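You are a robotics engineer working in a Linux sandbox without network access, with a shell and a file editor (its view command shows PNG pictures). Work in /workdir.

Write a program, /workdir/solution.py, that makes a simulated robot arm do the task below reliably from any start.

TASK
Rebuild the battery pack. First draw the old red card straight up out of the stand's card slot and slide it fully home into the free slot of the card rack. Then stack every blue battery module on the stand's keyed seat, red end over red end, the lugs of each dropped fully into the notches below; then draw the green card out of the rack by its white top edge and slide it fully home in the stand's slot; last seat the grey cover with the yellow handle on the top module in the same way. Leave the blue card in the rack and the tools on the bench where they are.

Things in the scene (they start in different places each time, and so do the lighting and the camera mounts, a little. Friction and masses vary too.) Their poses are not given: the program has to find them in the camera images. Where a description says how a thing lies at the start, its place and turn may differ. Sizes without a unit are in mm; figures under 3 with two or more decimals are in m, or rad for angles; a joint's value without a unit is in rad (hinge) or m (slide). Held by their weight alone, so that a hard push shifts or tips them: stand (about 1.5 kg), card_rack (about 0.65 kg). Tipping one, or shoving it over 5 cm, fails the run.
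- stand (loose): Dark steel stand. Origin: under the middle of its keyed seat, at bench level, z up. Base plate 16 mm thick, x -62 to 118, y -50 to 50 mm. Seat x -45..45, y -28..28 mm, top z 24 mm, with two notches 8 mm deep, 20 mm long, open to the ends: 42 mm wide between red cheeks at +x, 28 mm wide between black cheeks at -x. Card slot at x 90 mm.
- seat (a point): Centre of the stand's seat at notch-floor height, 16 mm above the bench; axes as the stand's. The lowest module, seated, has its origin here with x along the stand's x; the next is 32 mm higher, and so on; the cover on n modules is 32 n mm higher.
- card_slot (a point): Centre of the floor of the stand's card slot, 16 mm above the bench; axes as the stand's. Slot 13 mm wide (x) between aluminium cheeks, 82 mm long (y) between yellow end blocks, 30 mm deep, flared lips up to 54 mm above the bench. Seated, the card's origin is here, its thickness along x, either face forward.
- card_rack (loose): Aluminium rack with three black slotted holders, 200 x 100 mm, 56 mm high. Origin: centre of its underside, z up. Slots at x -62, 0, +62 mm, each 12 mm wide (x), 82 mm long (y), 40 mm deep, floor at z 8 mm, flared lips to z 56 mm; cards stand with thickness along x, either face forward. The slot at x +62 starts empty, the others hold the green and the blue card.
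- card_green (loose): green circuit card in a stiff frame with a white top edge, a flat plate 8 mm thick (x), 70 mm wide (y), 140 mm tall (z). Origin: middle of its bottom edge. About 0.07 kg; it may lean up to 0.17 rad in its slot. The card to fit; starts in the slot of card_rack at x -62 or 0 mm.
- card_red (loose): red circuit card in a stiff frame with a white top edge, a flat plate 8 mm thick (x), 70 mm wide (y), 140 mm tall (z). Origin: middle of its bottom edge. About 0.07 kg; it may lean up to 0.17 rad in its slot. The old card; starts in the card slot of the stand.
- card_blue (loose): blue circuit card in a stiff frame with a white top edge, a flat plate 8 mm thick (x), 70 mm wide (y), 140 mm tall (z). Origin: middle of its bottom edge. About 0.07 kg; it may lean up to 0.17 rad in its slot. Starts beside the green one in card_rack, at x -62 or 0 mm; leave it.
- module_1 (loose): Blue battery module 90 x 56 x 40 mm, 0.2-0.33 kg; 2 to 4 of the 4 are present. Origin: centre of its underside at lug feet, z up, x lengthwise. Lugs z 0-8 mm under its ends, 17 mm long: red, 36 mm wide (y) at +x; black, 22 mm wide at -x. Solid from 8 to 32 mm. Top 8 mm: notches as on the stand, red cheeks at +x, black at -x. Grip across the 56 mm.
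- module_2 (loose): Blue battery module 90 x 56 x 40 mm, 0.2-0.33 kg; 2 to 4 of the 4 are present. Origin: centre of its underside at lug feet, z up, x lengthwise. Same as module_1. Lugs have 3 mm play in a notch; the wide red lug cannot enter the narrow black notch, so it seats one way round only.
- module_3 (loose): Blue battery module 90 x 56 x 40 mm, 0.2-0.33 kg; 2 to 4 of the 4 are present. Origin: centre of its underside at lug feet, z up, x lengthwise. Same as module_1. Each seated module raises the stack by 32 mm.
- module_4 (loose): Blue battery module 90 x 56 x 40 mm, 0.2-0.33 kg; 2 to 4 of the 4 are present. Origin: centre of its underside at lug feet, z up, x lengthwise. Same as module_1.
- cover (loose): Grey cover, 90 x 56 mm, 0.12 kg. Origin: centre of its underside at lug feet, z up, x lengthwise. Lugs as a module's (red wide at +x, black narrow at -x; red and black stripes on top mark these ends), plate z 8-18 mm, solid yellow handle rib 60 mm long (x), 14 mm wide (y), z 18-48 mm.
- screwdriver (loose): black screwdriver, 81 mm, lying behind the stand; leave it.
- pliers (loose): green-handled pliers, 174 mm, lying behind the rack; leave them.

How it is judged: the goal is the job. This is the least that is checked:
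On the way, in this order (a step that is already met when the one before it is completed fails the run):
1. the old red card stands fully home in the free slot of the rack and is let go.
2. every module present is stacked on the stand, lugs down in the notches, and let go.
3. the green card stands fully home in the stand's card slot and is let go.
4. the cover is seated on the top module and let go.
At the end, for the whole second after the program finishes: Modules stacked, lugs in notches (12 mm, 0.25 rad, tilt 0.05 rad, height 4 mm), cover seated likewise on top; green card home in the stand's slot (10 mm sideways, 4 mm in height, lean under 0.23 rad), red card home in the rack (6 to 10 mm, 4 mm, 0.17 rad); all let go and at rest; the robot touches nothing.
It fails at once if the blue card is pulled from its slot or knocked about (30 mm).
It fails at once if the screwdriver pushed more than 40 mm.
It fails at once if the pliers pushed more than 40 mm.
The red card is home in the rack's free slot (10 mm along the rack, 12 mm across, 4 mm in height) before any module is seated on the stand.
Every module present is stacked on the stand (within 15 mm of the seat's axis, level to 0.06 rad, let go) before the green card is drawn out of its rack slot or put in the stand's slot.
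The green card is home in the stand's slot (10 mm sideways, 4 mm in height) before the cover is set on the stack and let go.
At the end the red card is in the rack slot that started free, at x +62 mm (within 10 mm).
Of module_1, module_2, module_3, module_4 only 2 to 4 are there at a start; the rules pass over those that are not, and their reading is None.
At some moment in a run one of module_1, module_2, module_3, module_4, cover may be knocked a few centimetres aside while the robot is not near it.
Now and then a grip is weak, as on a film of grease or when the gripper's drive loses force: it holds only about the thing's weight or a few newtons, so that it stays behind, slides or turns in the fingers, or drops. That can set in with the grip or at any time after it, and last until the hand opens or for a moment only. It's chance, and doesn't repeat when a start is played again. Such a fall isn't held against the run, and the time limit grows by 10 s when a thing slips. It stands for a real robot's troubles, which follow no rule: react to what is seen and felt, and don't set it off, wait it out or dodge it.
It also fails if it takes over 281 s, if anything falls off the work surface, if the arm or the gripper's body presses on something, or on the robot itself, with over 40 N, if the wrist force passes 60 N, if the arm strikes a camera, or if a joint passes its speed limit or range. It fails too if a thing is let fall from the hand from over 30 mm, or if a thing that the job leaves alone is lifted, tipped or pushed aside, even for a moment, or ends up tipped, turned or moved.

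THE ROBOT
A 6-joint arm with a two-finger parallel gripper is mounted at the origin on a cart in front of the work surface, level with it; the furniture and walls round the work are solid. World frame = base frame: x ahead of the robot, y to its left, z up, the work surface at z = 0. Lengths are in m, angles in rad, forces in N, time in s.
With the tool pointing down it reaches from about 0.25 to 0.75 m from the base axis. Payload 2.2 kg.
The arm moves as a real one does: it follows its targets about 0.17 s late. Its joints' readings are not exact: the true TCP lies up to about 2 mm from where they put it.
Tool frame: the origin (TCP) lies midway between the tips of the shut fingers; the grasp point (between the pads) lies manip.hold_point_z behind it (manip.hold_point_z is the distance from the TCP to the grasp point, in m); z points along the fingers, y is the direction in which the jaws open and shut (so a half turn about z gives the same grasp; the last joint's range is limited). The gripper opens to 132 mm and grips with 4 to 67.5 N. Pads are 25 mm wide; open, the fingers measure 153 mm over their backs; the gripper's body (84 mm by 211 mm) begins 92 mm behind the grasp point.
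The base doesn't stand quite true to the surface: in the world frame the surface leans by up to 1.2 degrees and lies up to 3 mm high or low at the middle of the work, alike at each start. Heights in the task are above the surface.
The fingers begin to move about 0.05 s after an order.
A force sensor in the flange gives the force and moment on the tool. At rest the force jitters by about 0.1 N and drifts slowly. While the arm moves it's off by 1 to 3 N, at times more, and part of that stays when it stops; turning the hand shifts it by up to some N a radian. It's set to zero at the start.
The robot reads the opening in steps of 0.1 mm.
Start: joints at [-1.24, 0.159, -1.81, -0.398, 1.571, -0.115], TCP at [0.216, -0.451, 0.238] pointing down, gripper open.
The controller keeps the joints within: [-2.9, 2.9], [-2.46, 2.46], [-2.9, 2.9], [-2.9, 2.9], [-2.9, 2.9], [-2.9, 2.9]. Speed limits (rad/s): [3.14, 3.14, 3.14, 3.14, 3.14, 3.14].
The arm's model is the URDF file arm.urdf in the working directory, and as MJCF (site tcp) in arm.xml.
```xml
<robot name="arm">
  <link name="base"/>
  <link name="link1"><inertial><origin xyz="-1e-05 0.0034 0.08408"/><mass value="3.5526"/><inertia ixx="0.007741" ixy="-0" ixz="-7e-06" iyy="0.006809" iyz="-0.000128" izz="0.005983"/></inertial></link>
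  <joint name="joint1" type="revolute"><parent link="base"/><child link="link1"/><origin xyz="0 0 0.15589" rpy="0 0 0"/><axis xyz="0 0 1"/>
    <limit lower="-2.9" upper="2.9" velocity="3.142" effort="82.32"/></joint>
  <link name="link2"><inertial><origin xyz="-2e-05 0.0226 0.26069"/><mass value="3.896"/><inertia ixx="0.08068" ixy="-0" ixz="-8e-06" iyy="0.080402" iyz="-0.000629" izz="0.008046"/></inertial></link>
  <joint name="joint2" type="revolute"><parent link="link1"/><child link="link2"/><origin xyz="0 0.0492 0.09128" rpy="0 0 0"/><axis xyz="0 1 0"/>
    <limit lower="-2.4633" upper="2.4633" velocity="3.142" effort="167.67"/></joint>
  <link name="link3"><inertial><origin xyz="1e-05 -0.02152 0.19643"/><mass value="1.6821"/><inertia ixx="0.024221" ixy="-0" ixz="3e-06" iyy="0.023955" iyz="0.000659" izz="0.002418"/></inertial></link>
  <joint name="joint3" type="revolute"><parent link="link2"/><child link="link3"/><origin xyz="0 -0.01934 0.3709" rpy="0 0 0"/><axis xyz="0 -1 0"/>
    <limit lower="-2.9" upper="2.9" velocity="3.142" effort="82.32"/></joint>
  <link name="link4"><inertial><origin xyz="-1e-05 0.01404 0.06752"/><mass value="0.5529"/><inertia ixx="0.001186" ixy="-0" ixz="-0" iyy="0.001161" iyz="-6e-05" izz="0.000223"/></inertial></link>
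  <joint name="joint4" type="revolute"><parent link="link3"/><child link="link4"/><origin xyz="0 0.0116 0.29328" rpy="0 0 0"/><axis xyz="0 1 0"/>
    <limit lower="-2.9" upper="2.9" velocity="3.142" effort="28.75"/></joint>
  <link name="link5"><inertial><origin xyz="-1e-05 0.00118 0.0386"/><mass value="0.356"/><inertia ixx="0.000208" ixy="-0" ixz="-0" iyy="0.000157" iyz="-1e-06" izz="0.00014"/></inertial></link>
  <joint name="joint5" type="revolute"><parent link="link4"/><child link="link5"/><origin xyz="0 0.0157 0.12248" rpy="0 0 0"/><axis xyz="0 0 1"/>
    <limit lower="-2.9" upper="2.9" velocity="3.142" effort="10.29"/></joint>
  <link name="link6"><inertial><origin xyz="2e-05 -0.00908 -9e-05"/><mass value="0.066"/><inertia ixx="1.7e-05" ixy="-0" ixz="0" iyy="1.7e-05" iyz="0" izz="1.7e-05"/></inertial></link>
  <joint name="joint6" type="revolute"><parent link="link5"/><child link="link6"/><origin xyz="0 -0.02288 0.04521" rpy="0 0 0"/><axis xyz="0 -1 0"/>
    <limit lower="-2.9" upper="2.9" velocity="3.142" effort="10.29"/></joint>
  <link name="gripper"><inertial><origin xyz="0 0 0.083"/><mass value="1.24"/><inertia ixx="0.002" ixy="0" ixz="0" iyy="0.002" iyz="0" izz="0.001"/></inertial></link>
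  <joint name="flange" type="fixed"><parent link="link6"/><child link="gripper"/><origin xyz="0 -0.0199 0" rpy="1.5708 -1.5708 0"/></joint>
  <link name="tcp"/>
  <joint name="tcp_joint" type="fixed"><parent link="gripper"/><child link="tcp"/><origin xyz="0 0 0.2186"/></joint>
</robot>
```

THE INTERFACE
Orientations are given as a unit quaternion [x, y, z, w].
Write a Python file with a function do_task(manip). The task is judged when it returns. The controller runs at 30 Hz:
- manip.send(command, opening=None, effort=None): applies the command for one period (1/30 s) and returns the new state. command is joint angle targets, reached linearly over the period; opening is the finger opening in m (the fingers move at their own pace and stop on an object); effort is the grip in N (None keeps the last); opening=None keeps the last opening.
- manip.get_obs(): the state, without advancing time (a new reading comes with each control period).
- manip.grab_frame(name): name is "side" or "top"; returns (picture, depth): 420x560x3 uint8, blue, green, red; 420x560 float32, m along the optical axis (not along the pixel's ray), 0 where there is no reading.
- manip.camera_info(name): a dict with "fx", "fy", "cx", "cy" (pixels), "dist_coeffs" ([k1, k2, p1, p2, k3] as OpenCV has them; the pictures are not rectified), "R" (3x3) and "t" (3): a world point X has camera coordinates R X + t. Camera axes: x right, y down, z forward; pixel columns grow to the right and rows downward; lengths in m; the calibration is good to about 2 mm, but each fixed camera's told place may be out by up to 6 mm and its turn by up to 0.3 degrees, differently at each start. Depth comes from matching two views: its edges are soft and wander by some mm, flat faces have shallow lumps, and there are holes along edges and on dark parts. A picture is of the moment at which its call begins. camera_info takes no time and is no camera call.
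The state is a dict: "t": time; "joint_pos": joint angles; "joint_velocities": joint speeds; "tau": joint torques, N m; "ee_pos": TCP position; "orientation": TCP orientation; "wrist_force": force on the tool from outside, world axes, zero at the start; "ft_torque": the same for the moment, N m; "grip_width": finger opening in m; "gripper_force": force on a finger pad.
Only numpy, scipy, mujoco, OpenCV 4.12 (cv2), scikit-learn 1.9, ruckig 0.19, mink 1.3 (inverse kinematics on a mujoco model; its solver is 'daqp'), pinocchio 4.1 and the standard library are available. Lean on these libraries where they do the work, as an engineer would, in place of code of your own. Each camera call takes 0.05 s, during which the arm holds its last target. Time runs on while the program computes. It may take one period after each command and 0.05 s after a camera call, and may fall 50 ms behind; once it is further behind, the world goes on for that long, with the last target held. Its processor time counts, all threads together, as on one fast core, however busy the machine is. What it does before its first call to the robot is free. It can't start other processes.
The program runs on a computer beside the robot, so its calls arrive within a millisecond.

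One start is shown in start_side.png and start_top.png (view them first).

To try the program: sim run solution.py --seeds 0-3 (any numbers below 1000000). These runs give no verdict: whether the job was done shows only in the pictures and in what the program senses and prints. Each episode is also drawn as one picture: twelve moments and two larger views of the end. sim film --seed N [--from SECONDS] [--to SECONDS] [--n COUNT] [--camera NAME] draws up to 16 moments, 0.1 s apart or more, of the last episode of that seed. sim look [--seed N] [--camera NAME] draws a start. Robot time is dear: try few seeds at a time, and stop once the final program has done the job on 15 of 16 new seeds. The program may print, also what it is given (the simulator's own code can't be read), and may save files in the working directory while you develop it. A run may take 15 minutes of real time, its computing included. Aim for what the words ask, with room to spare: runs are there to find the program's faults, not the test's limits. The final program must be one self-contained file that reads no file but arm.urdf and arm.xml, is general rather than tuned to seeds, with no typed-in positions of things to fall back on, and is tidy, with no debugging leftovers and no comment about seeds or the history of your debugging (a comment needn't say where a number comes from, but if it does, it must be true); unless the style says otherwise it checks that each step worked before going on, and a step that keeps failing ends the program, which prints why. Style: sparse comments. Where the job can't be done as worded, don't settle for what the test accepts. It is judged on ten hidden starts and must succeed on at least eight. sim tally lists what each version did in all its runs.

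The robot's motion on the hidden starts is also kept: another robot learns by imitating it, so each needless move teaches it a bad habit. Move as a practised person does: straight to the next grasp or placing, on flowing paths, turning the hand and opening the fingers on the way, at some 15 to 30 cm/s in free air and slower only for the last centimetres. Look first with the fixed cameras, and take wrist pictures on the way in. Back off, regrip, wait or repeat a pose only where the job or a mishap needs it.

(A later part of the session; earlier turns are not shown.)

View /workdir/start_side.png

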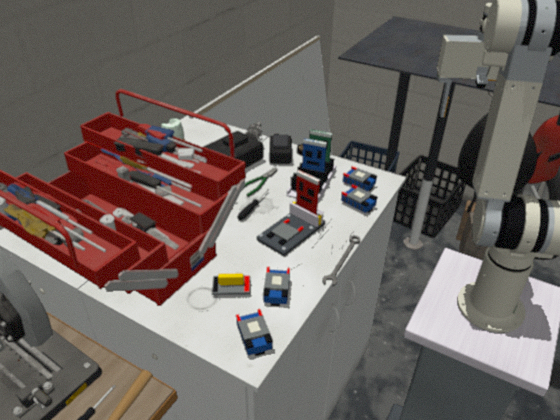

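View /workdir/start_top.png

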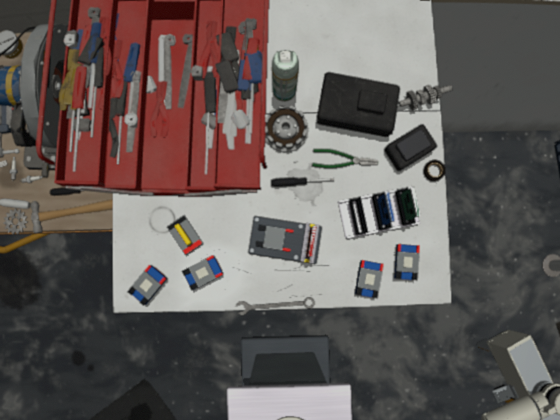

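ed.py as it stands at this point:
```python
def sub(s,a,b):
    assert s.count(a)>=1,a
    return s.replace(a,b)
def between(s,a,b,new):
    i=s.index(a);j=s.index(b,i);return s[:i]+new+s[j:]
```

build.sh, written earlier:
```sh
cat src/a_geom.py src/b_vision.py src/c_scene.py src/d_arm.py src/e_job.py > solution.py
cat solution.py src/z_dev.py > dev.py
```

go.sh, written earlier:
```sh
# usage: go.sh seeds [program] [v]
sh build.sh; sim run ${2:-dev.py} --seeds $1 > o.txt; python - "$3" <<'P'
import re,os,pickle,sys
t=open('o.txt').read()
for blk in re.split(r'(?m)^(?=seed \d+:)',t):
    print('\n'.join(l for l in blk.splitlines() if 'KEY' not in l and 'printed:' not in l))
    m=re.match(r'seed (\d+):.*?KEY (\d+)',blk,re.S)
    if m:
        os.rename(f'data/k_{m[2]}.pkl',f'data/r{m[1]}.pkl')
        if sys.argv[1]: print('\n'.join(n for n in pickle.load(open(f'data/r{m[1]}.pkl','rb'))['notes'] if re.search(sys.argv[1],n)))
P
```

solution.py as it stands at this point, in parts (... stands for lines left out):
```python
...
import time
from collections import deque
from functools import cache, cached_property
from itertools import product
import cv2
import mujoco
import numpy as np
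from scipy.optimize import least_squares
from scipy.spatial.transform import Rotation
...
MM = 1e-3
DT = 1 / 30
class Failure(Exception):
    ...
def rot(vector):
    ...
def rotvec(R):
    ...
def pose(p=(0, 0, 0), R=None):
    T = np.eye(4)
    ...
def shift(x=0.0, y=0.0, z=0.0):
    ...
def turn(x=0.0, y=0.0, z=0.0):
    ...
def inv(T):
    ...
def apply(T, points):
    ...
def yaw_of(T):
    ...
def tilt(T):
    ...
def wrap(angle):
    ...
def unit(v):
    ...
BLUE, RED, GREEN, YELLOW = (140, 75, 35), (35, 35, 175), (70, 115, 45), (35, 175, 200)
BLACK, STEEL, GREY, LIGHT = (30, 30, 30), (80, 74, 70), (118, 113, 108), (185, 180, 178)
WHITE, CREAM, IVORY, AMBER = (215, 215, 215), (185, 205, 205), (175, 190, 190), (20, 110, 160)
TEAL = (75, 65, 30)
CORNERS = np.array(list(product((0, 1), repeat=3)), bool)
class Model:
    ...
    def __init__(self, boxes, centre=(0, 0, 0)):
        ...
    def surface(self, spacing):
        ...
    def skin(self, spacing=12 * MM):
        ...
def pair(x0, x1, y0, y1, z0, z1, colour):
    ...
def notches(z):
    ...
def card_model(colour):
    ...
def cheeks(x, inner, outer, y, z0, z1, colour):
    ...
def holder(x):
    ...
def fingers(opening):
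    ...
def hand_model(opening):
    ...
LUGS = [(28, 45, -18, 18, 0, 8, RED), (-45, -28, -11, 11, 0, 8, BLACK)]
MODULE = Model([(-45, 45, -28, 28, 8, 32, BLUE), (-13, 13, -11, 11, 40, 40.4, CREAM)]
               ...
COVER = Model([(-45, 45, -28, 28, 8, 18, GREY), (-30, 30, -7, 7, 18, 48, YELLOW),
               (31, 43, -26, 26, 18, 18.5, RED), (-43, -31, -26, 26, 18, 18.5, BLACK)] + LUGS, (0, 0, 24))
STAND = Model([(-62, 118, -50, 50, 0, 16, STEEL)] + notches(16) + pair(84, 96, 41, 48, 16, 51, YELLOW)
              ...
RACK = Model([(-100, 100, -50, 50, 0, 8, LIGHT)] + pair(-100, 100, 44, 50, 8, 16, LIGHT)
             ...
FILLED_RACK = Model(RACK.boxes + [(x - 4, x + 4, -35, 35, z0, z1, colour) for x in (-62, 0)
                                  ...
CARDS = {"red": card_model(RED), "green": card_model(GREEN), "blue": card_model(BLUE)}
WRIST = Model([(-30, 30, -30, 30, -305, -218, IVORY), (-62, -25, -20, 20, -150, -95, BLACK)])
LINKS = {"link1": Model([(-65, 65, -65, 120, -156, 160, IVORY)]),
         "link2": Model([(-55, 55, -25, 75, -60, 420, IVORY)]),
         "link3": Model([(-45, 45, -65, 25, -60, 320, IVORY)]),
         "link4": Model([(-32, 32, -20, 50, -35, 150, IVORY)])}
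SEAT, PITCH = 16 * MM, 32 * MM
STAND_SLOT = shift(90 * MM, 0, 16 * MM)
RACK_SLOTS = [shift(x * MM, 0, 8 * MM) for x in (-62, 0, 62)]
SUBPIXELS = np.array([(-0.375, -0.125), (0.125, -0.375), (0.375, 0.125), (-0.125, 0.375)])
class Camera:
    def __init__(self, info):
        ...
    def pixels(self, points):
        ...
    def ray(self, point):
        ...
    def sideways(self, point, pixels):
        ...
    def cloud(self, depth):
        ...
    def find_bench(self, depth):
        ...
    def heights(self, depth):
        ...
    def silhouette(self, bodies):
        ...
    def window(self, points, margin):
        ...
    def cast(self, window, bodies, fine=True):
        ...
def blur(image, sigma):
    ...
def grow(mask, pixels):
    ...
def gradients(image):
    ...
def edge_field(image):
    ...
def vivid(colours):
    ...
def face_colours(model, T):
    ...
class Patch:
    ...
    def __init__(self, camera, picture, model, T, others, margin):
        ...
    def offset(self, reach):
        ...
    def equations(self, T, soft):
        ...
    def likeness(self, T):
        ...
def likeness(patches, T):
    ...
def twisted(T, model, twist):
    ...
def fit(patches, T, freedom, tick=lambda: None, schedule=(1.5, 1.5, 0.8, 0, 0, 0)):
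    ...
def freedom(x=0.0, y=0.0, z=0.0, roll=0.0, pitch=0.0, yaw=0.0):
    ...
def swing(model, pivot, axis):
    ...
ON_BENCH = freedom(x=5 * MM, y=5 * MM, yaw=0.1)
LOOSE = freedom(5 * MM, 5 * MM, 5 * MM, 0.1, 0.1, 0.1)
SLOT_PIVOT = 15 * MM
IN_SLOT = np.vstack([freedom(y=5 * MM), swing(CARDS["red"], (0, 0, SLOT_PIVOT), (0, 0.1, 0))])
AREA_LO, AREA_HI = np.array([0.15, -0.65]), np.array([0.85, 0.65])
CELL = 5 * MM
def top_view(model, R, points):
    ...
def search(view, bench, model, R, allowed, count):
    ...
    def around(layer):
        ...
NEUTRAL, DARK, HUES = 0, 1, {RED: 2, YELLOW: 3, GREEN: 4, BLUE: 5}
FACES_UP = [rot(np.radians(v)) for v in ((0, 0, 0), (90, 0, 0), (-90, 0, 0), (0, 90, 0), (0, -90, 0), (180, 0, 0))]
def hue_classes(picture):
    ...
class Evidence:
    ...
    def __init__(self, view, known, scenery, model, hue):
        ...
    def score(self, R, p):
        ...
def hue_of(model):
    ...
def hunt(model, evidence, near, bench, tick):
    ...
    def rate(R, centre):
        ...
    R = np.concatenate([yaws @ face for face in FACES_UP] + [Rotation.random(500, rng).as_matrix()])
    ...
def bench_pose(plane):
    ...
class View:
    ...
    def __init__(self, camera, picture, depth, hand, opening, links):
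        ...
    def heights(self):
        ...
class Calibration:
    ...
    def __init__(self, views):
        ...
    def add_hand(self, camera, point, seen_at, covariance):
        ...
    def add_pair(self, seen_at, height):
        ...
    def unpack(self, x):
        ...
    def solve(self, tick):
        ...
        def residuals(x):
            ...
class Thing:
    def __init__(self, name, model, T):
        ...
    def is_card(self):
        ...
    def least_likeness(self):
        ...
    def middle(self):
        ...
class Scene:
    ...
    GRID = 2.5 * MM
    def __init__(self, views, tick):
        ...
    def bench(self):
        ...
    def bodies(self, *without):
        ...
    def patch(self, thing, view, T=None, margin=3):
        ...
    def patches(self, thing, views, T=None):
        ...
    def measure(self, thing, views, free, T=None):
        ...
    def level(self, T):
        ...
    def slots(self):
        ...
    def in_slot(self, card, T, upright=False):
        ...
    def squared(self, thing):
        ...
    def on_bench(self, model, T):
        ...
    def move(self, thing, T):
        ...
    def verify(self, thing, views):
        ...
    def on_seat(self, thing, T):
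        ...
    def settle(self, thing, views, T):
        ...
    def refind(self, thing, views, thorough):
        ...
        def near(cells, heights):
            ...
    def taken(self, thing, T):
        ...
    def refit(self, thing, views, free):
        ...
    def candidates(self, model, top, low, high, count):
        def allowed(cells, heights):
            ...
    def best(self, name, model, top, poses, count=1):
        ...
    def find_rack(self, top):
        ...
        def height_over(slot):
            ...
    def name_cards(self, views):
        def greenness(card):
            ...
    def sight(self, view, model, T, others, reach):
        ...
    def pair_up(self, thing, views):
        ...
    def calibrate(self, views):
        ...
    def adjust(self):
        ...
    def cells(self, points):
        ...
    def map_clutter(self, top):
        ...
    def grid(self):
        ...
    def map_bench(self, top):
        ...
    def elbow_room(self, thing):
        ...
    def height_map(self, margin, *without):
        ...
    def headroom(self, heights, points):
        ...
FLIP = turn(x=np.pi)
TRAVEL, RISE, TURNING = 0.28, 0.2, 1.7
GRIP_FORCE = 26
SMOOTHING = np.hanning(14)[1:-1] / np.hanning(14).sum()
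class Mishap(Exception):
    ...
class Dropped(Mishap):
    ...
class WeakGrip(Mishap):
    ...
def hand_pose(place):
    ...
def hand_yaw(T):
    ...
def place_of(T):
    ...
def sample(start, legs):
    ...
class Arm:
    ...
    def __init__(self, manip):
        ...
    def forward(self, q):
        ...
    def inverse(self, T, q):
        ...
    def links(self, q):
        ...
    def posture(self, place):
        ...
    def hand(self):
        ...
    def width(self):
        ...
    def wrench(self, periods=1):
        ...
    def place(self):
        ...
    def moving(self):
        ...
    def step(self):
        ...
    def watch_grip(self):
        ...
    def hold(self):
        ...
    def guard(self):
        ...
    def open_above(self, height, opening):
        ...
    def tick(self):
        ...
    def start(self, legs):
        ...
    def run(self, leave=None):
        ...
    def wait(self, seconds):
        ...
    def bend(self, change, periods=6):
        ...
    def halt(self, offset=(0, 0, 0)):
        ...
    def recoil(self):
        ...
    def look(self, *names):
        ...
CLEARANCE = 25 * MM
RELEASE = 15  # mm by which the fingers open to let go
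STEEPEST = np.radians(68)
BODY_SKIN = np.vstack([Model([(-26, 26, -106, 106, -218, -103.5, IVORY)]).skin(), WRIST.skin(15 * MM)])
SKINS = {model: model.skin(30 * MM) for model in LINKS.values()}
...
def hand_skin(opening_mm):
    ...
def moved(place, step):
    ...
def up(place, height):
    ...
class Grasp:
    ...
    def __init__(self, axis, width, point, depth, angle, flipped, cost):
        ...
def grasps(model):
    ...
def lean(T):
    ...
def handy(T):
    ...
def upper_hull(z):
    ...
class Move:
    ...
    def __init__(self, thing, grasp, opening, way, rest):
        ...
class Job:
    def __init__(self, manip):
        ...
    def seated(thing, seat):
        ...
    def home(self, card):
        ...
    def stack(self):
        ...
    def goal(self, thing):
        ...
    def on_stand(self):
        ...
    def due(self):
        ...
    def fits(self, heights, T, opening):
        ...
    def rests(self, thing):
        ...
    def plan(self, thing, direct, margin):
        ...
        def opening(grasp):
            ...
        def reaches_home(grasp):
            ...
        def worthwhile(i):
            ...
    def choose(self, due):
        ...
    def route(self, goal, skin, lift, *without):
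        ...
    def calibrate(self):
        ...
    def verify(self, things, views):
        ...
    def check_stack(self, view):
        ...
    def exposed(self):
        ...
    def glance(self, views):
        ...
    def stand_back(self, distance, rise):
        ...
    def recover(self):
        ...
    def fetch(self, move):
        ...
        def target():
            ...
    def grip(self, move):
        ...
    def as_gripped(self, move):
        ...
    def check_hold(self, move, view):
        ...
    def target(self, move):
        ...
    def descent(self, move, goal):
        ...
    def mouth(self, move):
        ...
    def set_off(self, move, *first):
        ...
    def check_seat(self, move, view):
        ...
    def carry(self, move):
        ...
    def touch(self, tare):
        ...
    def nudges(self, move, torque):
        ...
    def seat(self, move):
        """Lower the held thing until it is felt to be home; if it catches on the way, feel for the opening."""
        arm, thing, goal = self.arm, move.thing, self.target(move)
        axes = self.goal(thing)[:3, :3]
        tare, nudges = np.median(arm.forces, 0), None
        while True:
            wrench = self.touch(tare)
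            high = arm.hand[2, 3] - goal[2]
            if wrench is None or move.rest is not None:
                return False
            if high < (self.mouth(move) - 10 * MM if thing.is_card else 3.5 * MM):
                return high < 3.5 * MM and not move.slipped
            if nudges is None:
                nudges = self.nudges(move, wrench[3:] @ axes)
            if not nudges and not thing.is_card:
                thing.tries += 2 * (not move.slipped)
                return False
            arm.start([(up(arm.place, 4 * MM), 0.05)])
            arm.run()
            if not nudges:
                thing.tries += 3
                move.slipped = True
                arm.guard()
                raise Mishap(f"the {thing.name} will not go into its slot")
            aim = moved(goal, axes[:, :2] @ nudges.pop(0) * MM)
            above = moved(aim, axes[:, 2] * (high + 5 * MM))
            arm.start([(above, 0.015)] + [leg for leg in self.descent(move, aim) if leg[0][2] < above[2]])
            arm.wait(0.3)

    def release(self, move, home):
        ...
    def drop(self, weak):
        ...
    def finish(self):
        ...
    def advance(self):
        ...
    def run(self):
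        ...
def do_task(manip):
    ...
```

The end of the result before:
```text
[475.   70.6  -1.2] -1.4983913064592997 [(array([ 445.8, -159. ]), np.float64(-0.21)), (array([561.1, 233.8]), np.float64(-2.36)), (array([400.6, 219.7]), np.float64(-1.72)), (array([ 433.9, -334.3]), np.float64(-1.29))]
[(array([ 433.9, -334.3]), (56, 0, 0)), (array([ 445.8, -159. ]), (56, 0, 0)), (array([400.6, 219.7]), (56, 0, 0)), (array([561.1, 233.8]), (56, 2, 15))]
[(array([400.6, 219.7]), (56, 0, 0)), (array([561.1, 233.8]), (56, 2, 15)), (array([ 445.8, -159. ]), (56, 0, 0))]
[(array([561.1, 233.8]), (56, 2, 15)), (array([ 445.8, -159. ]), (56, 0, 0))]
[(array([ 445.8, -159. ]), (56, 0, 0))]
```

```bash
cd /workdir && sim film --seed 203 --from 14 --to 15.4 --n 8 --camera top; sim tally | tail -20
```

View /workdir/pics/part_7_203.png

```text
picture: /workdir/pics/part_7_203.png
versions 1-13: 42 runs
version 14, inj.py: 3 runs, on seeds 11-13; peak wrist force 12 N, highest fall 740 mm, largest shift of a thing to be left alone 13 mm
version 15, inj.py: 2 runs, on seeds 12-13; peak wrist force 28 N, highest fall 1 mm, largest shift of a thing to be left alone 2 mm
version 16, solution.py: 4 runs, on seeds 100-103; peak wrist force 18 N, highest fall 729 mm, largest shift of a thing to be left alone 2 mm
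version 17, dev.py: 4 runs, on seeds 100-103; peak wrist force 12 N, highest fall 0 mm, largest shift of a thing to be left alone 2 mm
version 18, dev.py: 4 runs, on seeds 104-107; peak wrist force 10 N, highest fall 0 mm, largest shift of a thing to be left alone 2 mm
version 19, inj.py: 1 runs, on seeds 100; peak wrist force 7 N, highest fall 13 mm, largest shift of a thing to be left alone 36 mm
version 20, inj.py: 1 runs, on seeds 102; peak wrist force 24 N, highest fall 2 mm, largest shift of a thing to be left alone 0 mm
version 21, inj.py: 1 runs, on seeds 106; peak wrist force 6 N, highest fall 47 mm, largest shift of a thing to be left alone 1 mm
version 22, inj.py: 1 runs, on seeds 106; peak wrist force 6 N, highest fall 56 mm, largest shift of a thing to be left alone 0 mm
version 23, inj.py: 2 runs, on seeds 101-102; peak wrist force 8 N, highest fall 0 mm, largest shift of a thing to be left alone 1 mm
version 24, solution.py as it stands: 4 runs, on seeds 200-203; peak wrist force 8 N, highest fall 678 mm, largest shift of a thing to be left alone 2 mm
version 25, probe.py: 1 runs, on seeds 201; peak wrist force 0 N, highest fall 0 mm, largest shift of a thing to be left alone 0 mm
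```

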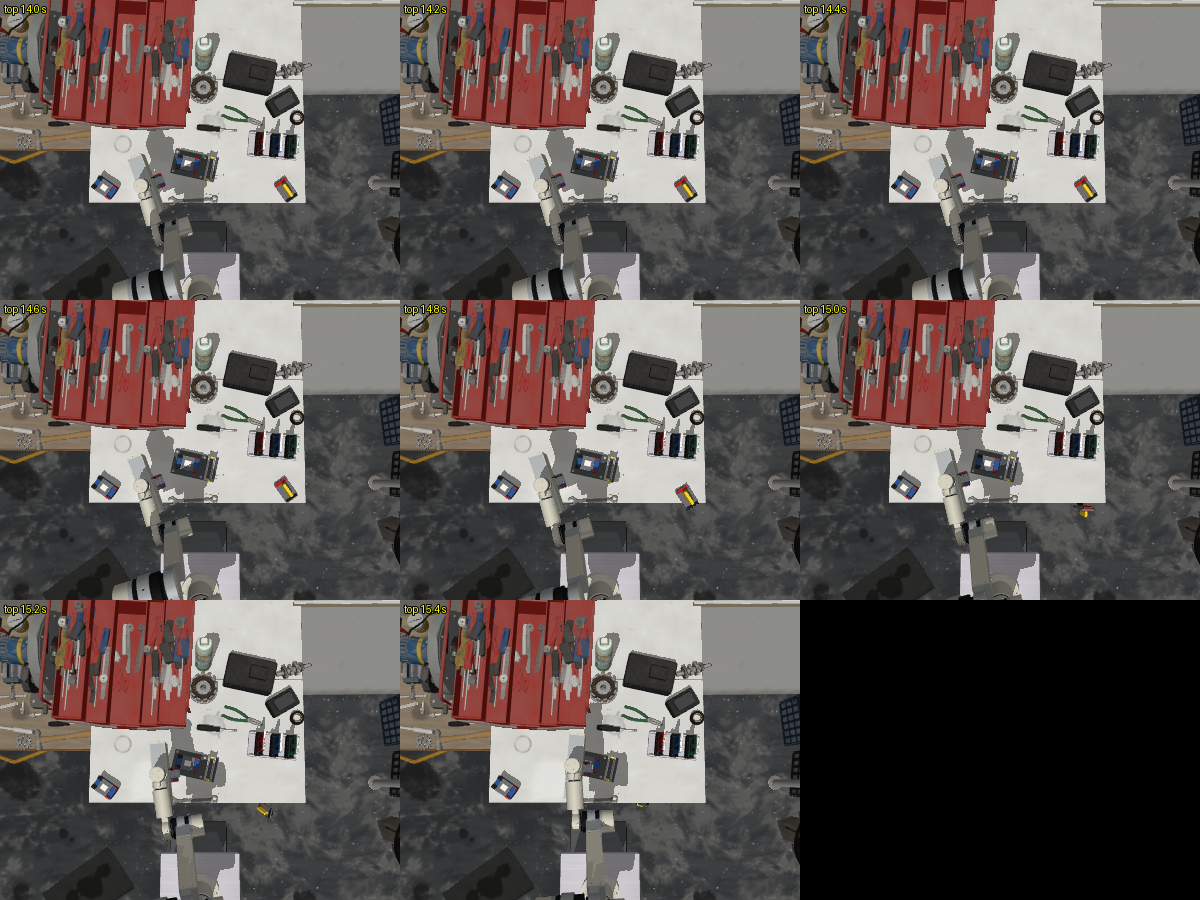

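```bash
cd /workdir && sim run solution.py --seeds 204-207
```

```text
seed 204: ran (38.68 s, 1.07 s of it while the program computed)
  peaks (forces smoothed over 0.04 s; joint_speed as a share of its limit): {'wrist_N': 9.39, 'joint_speed': 0.56}
  printed:
    The pack is rebuilt.
seed 205: ran (37.18 s, 1.05 s of it while the program computed)
  peaks (forces smoothed over 0.04 s; joint_speed as a share of its limit): {'wrist_N': 7.01, 'joint_speed': 0.62}
  printed:
    25.1 s: the grip is weak
    The pack is rebuilt.
seed 206: ran (49.36 s, 2.39 s of it while the program computed)
  peaks (forces smoothed over 0.04 s; joint_speed as a share of its limit): {'wrist_N': 12.03, 'joint_speed': 0.65}
  printed:
    The pack is rebuilt.
seed 207: ran (32.34 s, 1.14 s of it while the program computed)
  peaks (forces smoothed over 0.04 s; joint_speed as a share of its limit): {'wrist_N': 11.17, 'joint_speed': 0.47}
  printed:
    The pack is rebuilt.
seed 204 drawn, picture: /workdir/pics/film_74_204.png
seed 205 drawn, picture: /workdir/pics/film_74_205.png
seed 206 drawn, picture: /workdir/pics/film_74_206.png
seed 207 drawn, picture: /workdir/pics/film_74_207.png
4 run
```

```bash
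cd /workdir && cat > ends.py <<'P'
import cv2,sys,numpy as np
rows=[]
for f in sys.argv[1:]:
    im=cv2.imread(f);a=im[675+140:675+340,110:480];b=im[675+110:675+310,600+220:600+450]
    r=cv2.resize(np.hstack([a,b]),None,fx=1.6,fy=1.6,interpolation=cv2.INTER_CUBIC);cv2.putText(r,f[-7:-4],(5,25),0,.8,(0,255,255),2);rows.append(r)
if len(rows)%2: rows.append(rows[0]*0)
cv2.imwrite('a.png',np.vstack([np.hstack(rows[i:i+2]) for i in range(0,len(rows),2)]))
P
python ends.py pics/film_69_20[012].png pics/film_74_*.png
```

View /workdir/a.png

View /workdir/pics/film_74_206.png

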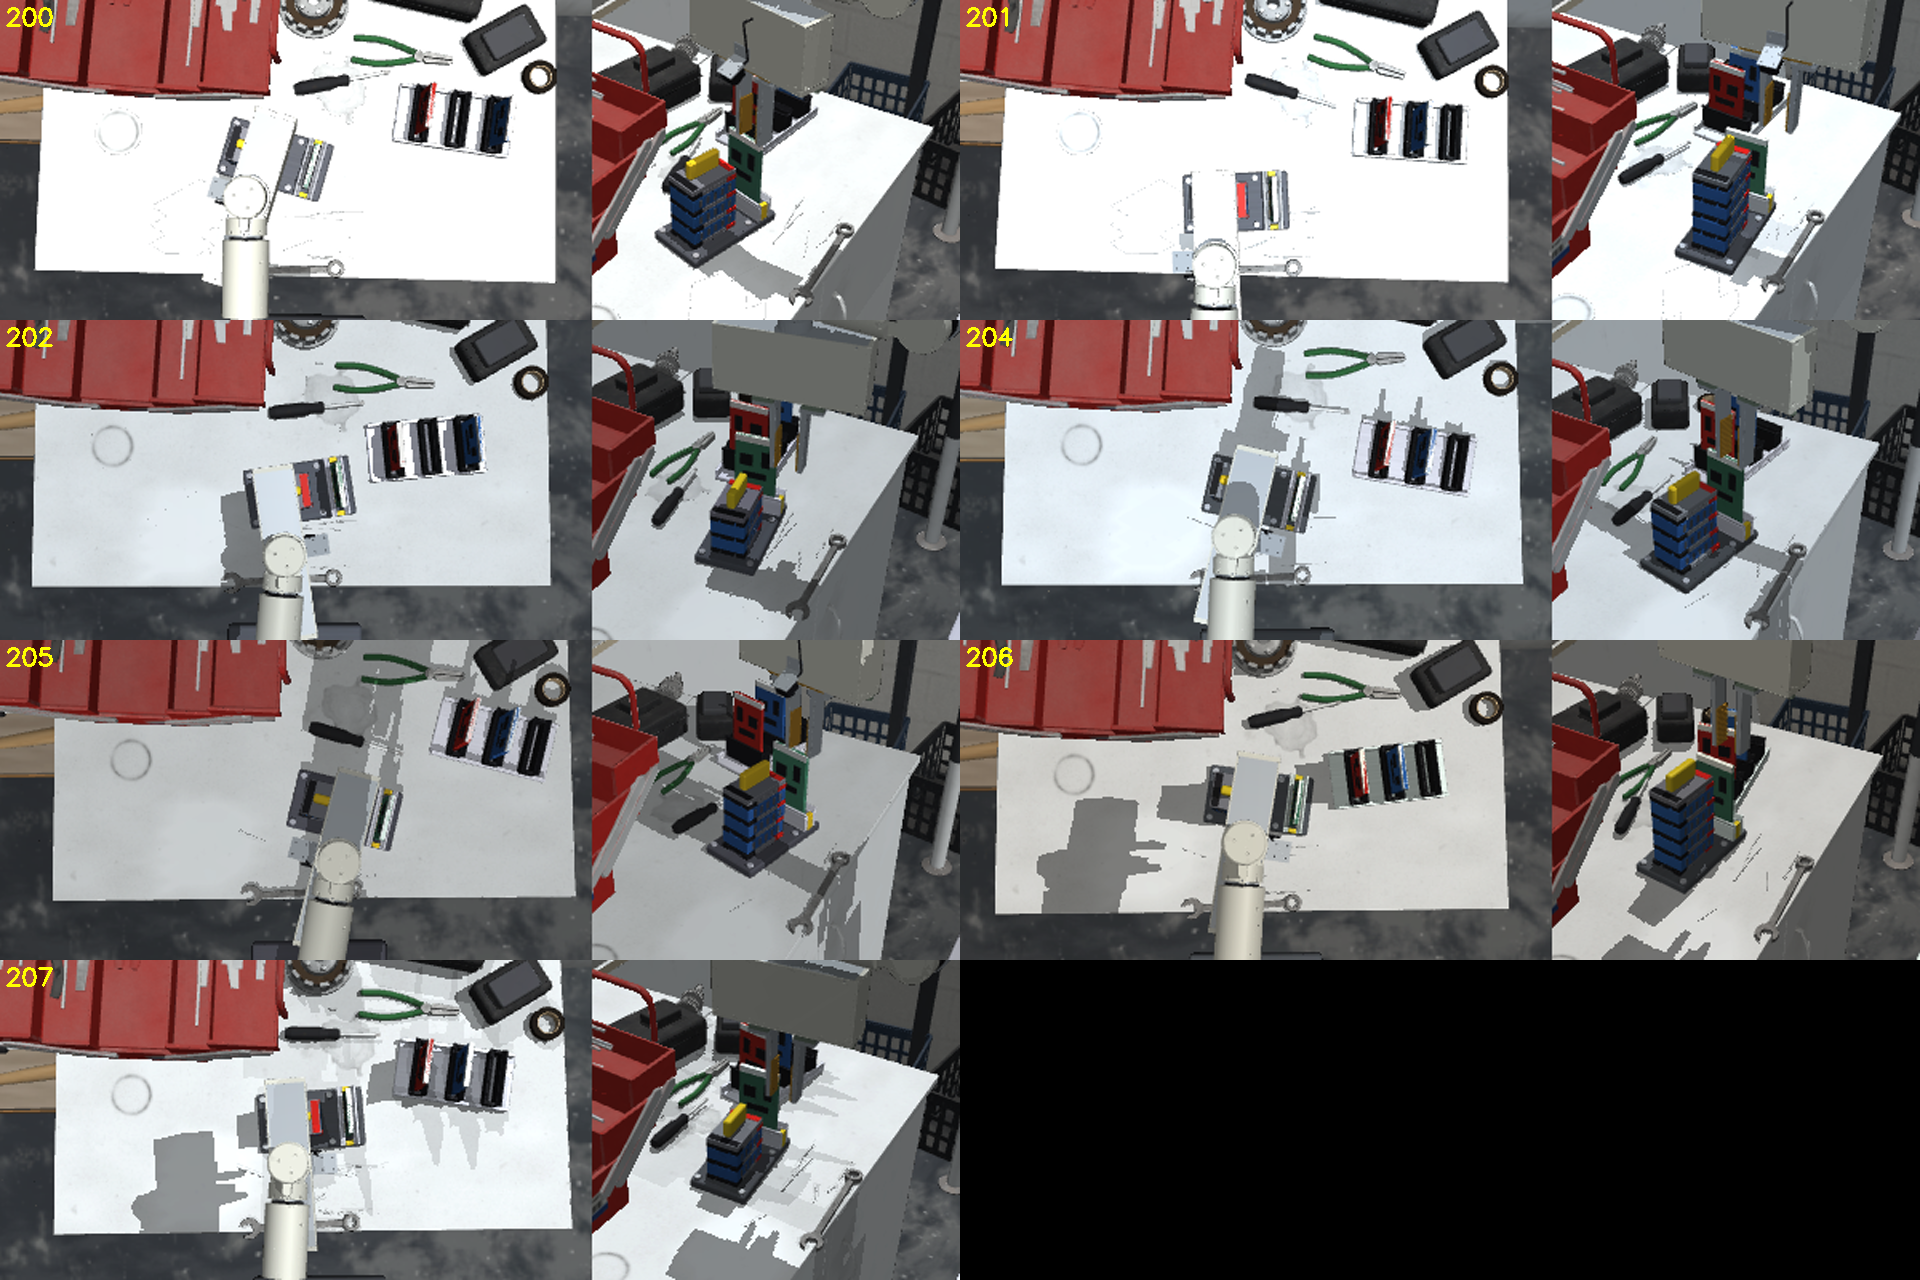

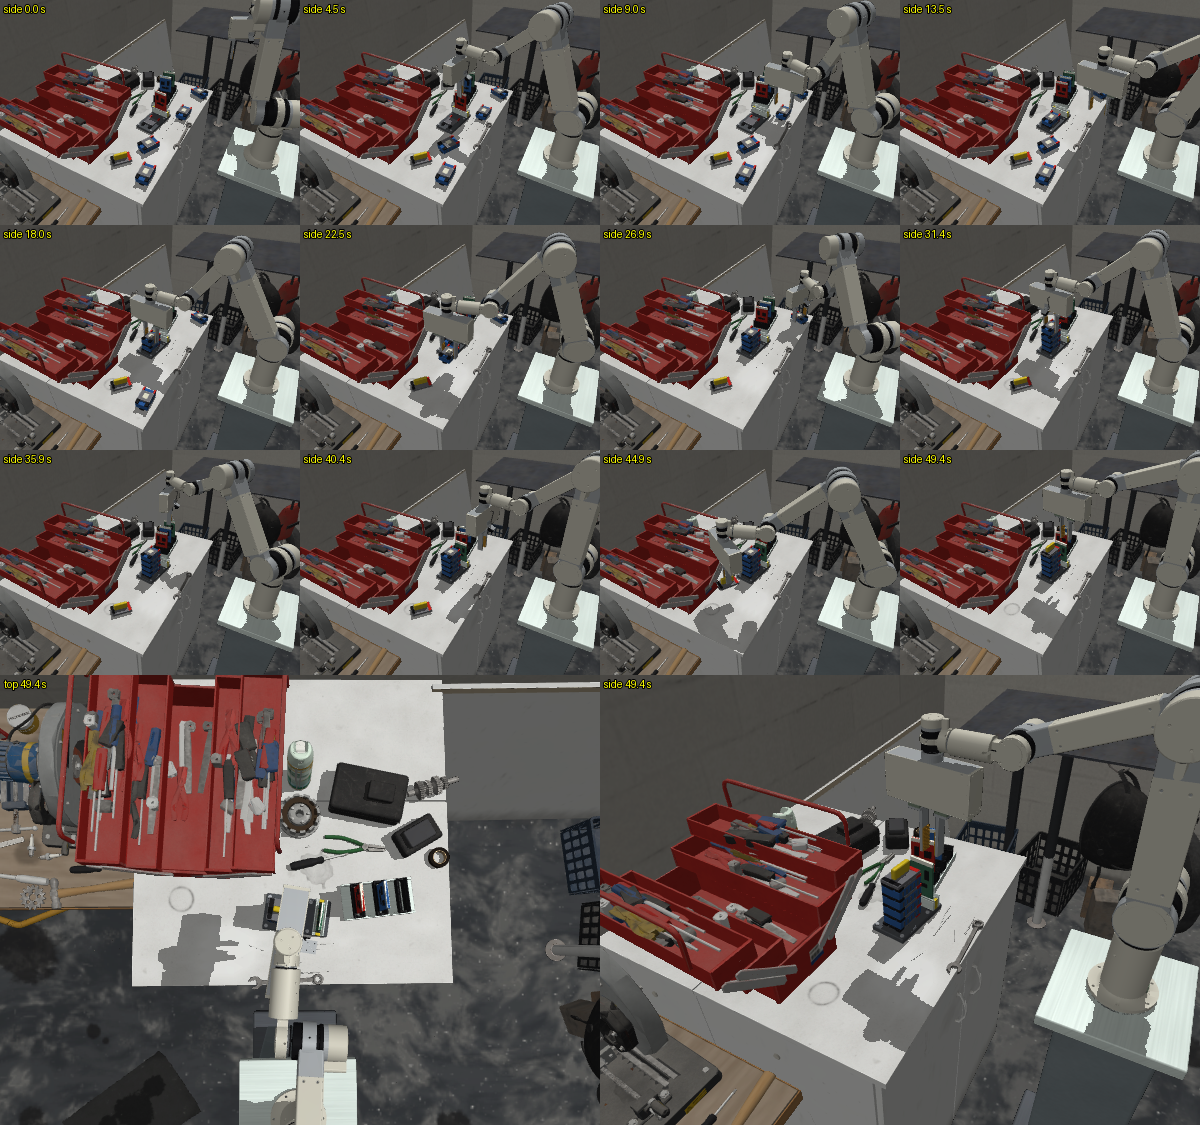

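```bash
cd /workdir && sh go.sh 206 dev.py '^\S+ (touch|refind|plan|verify|inhand)'
```

```text

seed 206: ran (50.88 s, 2.24 s of it while the program computed)
  peaks (forces smoothed over 0.04 s; joint_speed as a share of its limit): {'wrist_N': 11.81, 'joint_speed': 0.53}
    The pack is rebuilt.
seed 206 drawn, picture: /workdir/pics/film_75_206.png
1 run
0.12 plan red card 8 0 34 [ 531.9  -63.2  132.7 -143.2  -12.8    6.6] False
2.85 verify red card [ 0.1  0.3 -0. ] [ 0.   0.2 -0.1] 0.92 True [1.0, 0.77]
4.62 inhand [ 0.   0.2 -1.1] [ 0.2 -0.  -0. ] 0.96 0.96
6.68 touch red card -0.60 [-1.2  0.2  4. ] [26.5 -2.  -3.7] [-0.3 -0.5 -0.6]
6.80 plan module 56 0 80 [ 422.5 -119.1   10.7 1543.3    3.4  -12.7] False
7.98 verify module [-0.9 -0.2  0. ] [ 0.  -0.   2.5] 0.92 False [1.0]
8.22 verify red card [-0.5  1.2  0.6] [-0.2  0.1  0. ] 0.92 True [0.56, 0.68]
9.98 inhand [ 0.9  0.  -1.3] [0.  3.9 0. ] 0.78 0.86
11.52 touch module 0.18 [ 0.5 -0.9  4.2] [-37.3   5.4   0.3] [-0.2  1.2  0.2]
11.63 plan module 56 0 80 [ 473.8  182.    10.1 1105.7   -2.3  -12.7] False
12.72 verify module [ 0.5  0.7 -0. ] [-0.  -0.  -0.1] 0.85 True [1.0]
12.82 verify module [ 0.4 -1.1 -0. ] [ 0.  -0.   0.3] 0.91 False [0.84]
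14.12 verify module [ 1.3 -0.9  0. ] [-0.   0.  -0.1] 0.98 True [1.0]
14.18 verify stand [ 0.6 -0.1  0. ] [-0.   0.  -0.1] 0.85 True [0.61]
14.28 verify module [ 0. -0.  0.] [-0. -0. -0.] 0.98 True [1.0]
14.68 inhand [ 1.   0.  -0.9] [-0.  -0.3  0. ] 0.78 0.81
14.72 verify module [ 0. -0.  0.] [ 0. -0. -0.] 0.98 True [1.0]
16.32 touch module -0.26 [-0.2 -1.   1.7] [-9.1 -5.3 -0.3] [ 0.   0.3 -0.3]
16.43 plan module 56 0 80 [ 404.7  334.1    8.6 1642.3    4.5  -12.2] False
17.95 verify module [ 0.9 -0.1  0. ] [-0.  -0.   0.5] 0.95 True [0.92]
18.02 verify module [-0.8 -0.7  0. ] [-0.   0.  -0.8] 0.98 True [1.0]
18.12 verify stand [ 0.8 -0.1  0. ] [-0. -0.  0.] 0.86 True [0.59]
18.18 verify module [ 0. -0.  0.] [-0. -0. -0.] 0.98 True [1.0]
19.38 verify module [-0. -0. -0.] [-0.  -0.   0.1] 0.98 True [1.0]
20.42 inhand [-0.5  0.  -1.7] [0.  2.5 0. ] 0.85 0.86
20.45 verify module [0. 0. 0.] [-0. -0. -0.] 0.98 True [1.0]
21.98 touch module -0.61 [ 0.1 -0.6  2.6] [-18.1  -8.5  -0.1] [-0.1  0.3 -0.6]
22.10 plan module 56 0 80 [ 413.3 -341.5   11.1 -418.2  -13.     2. ] False
23.82 verify module [ 0.3  0.  -0. ] [-0.  -0.  -0.6] 0.97 True [0.74]
23.92 verify module [-0.9 -0.5  0. ] [ 0.  -0.  -0.5] 0.98 True [1.0]
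23.98 verify stand [ 0.8 -0.   0. ] [ 0.  0. -0.] 0.85 True [0.56]
24.05 verify module [ 0. -0.  0.] [-0. -0.  0.] 0.98 True [1.0]
25.22 verify module [-0.  0.  0.] [-0. -0.  0.] 0.98 True [1.0]
26.52 inhand [-0.7  0.  -3.1] [-0.   3.5  0. ] 0.88 0.93
26.58 verify module [-0.3 -0.   0. ] [-0.   0.   0.3] 0.89 True [1.0]
27.52 touch module 11.23 [ 0.  -1.3  5. ] [-51.   -6.5   7.5] [ 2.2  0.5 11.2]
28.72 touch module 11.26 [-0.5 -0.1  3.3] [-4.4  1.3  2.1] [ 1.5  1.8 11.2]
30.35 touch module 4.80 [-1.6 -1.5  5.9] [-45.9 -13.3  -3.4] [-3.1  1.1  4.8]
31.78 touch module 4.54 [-1.5 -1.   4.1] [-39.7  -4.3  -3.6] [-0.7  5.2  4.5]
33.52 touch module 4.05 [-2.3 -1.2  4.7] [-52.4 -10.   -0.8] [ 0.1 -2.4  4.1]
35.30 refind module True [(-0.35, 0.1, [536.0, -41.0, -0.0]), (0.97, 0.01, [542.0, 27.0, 111.0]), (0.97, 0.01, [542.0, 27.0, 111.0]), (0.67, 0.01, [542.0, 27.0, 111.0])]
35.30 verify stand [ 0.8 -0.2  0. ] [-0.   0.   0.2] 0.85 True [0.55]
35.30 verify cover [-0.1  0.2  0. ] [-0.  -0.   0.1] 0.93 True [1.0]
35.30 verify red card [ 0.   0.1 -0. ] [ 0.   0.1 -0. ] 0.90 True [0.72, 0.69]
35.30 verify green card [ 0.5 -0.3  0. ] [-0.  -0.2 -0.1] 0.89 True [0.73, 0.31]
35.30 verify blue card [-0.  -2.9  0. ] [ 0.   0.1 -0.1] 0.89 True [0.72, 0.34]
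35.30 plan green card 8 0 32 [ 592.9 -289.1  126.1  113.6  -12.6   -5.8] False
37.32 verify green card [ 0.4 -0.3  0. ] [ 0.   0.  -0.1] 0.90 True [0.73]
37.38 verify module [-0.2  0.4 -0. ] [-0.  -0.  -0.2] 0.87 True [1.0]
39.95 inhand [0.  0.8 0.4] [ 0.3  0.  -0. ] 0.89 0.90
41.75 touch green card 0.22 [ 0.6 -1.3  3.2] [-24.    1.7   0.1] [-0.   0.1  0.2]
41.87 plan cover 14 0 38 [545.2 309.8  20.3 827.8  -6.3 -11.9] False
43.58 verify cover [-0.1  2.  -0. ] [-0.  -0.  -0.6] 0.90 False [0.28, 1.0]
43.65 verify rack [ 1.1 -0.2 -0. ] [ 0.  -0.  -0.3] 0.75 True [0.66]
43.72 verify green card [ 0.1  0.1 -0.2] [ 0.  -0.6 -0. ] 0.91 True [1.0, 0.5]
44.95 verify rack [ 1.1 -0.2  0. ] [-0.   0.  -0.3] 0.75 True [0.66]
45.02 verify module [-0.1 -0.   0. ] [-0.   0.  -0.1] 0.98 True [1.0]
45.92 inhand [-1.  -0.  -1.3] [0.  2.5 0. ] 0.79 0.83
45.98 verify module [-0.1 -0.   0. ] [ 0.  -0.  -0.1] 0.98 True [1.0]
47.45 touch cover -0.32 [ 0.1 -0.3  2. ] [-18.4  -7.2  -1.4] [-0.   0.2 -0.3]
48.67 verify rack [ 1.1 -0.2 -0. ] [-0.   0.  -0.3] 0.75 True [0.66]
48.67 verify cover [-1.3 -1.7  0. ] [ 0.  -0.   1.4] 0.92 False [1.0]
48.67 verify red card [0.3 2.7 0. ] [ 0.  -1.8 -0. ] 0.77 True [0.72]
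48.67 verify green card [ 0.1  0.7 -0.2] [ 0.  -0.5 -0. ] 0.89 True [1.0, 0.41]
48.67 verify blue card [-0.1 -1.7  0. ] [ 0.   0.6 -0. ] 0.87 True [0.71]
```

```bash
cd /workdir && python - <<'P'
from ed import *
s=open('src/e_job.py').read()
s=sub(s,"tare, nudges = np.median(arm.forces, 0), None","tare, nudges, caught = np.median(arm.forces, 0), None, 0")
s=between(s,"            if high < (self.mouth(move) - 10 * MM if","            if not nudges and not thing.is_card","""            if thing.is_card and high < self.mouth(move) - 10 * MM:
                return high < 5 * MM and not move.slipped
            if not thing.is_card and high < max(5 * MM, caught - 5 * MM):
                return not move.slipped
            if nudges is None:
                nudges, caught = self.nudges(move, wrench[3:] @ axes), high
""")
open('src/e_job.py','w').write(s)
P
sh build.sh; sed -n '/def seat(self/,/def drop/p' solution.py; sim run solution.py --seeds 300-303
```

```text
    def seat(self, move):
        """Lower the held thing until it is felt to be home; if it catches on the way, feel for the opening."""
        arm, thing, goal = self.arm, move.thing, self.target(move)
        axes = self.goal(thing)[:3, :3]
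        tare, nudges, caught = np.median(arm.forces, 0), None, 0
        while True:
            wrench = self.touch(tare)
            high = arm.hand[2, 3] - goal[2]
            if wrench is None or move.rest is not None:
                return False
            if thing.is_card and high < self.mouth(move) - 10 * MM:
                return high < 5 * MM and not move.slipped
            if not thing.is_card and high < max(5 * MM, caught - 5 * MM):
                return not move.slipped
            if nudges is None:
                nudges, caught = self.nudges(move, wrench[3:] @ axes), high
            if not nudges and not thing.is_card:
                thing.tries += 2 * (not move.slipped)
                return False
            arm.start([(up(arm.place, 4 * MM), 0.05)])
            arm.run()
            if not nudges:
                thing.tries += 3
                move.slipped = True
                arm.guard()
                raise Mishap(f"the {thing.name} will not go into its slot")
            aim = moved(goal, axes[:, :2] @ nudges.pop(0) * MM)
            above = moved(aim, axes[:, 2] * (high + 5 * MM))
            arm.start([(above, 0.015)] + [leg for leg in self.descent(move, aim) if leg[0][2] < above[2]])
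            arm.wait(0.3)

    def release(self, move, home):
        arm, scene, thing = self.arm, self.scene, move.thing
        T = arm.hand @ move.in_hand
        if home and not thing.is_card:
            seat = self.goal(thing)
            T = seat @ shift(*(inv(seat) @ T)[:2, 3]) @ turn(z=yaw_of(inv(seat) @ T))
        thing.T, thing.upset, self.move = T, not home, None
        width, arm.held_width = arm.width, None
        arm.opening = width + RELEASE * MM
        self.pictures = arm.look("top", "side")
        for _ in range(20):
            if arm.width > width + 6 * MM:
                break
            arm.step()
        arm.guard()
        if home:
            self.unchecked += [t for t in (thing, scene.rack if thing is scene.red else scene.stand)
                               if t not in self.unchecked]
        else:
            scene.lost.append(thing)

    def drop(self, weak):
seed 300: ran (44.37 s, 1.13 s of it while the program computed)
  peaks (forces smoothed over 0.04 s; joint_speed as a share of its limit): {'wrist_N': 8.1, 'joint_speed': 0.65}
  printed:
    9.6 s: the grip is weak
    38.3 s: the grip is weak
    The pack is rebuilt.
seed 301: ran (40.73 s, 1.16 s of it while the program computed)
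  peaks (forces smoothed over 0.04 s; joint_speed as a share of its limit): {'wrist_N': 10.53, 'joint_speed': 0.64}
  printed:
    The pack is rebuilt.
seed 302: ran (42.47 s, 1.13 s of it while the program computed)
  peaks (forces smoothed over 0.04 s; joint_speed as a share of its limit): {'wrist_N': 7.33, 'joint_speed': 0.49}
  printed:
    The pack is rebuilt.
seed 303: ran (42.45 s, 1.08 s of it while the program computed)
  peaks (forces smoothed over 0.04 s; joint_speed as a share of its limit): {'wrist_N': 6.69, 'joint_speed': 0.62}
  printed:
    14.5 s: the grip is weak
    The pack is rebuilt.
seed 300 drawn, picture: /workdir/pics/film_79_300.png
seed 301 drawn, picture: /workdir/pics/film_79_301.png
seed 302 drawn, picture: /workdir/pics/film_79_302.png
seed 303 drawn, picture: /workdir/pics/film_79_303.png
4 run
```

```bash
cd /workdir && sim run solution.py --seeds 304-307; python ends.py pics/film_*_30[0-7].png
```

View /workdir/a.png

```text
seed 304: ran (37.66 s, 1.06 s of it while the program computed)
  peaks (forces smoothed over 0.04 s; joint_speed as a share of its limit): {'wrist_N': 6.74, 'joint_speed': 0.44}
  printed:
    4.4 s: the grip is weak
    The pack is rebuilt.
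seed 305: ran (43.56 s, 1.06 s of it while the program computed)
  peaks (forces smoothed over 0.04 s; joint_speed as a share of its limit): {'wrist_N': 7.15, 'joint_speed': 0.56}
  printed:
    9.4 s: the grip is weak
    The pack is rebuilt.
seed 306: ran (33.55 s, 0.98 s of it while the program computed)
  peaks (forces smoothed over 0.04 s; joint_speed as a share of its limit): {'wrist_N': 5.62, 'joint_speed': 0.5}
  printed:
    The pack is rebuilt.
seed 307: ran (39.1 s, 1.1 s of it while the program computed)
  peaks (forces smoothed over 0.04 s; joint_speed as a share of its limit): {'wrist_N': 7.24, 'joint_speed': 0.43}
  printed:
    14.2 s: the grip is weak
    33.0 s: the grip is weak
    The pack is rebuilt.
seed 304 drawn, picture: /workdir/pics/film_83_304.png
seed 305 drawn, picture: /workdir/pics/film_83_305.png
seed 306 drawn, picture: /workdir/pics/film_83_306.png
seed 307 drawn, picture: /workdir/pics/film_83_307.png
4 run
```

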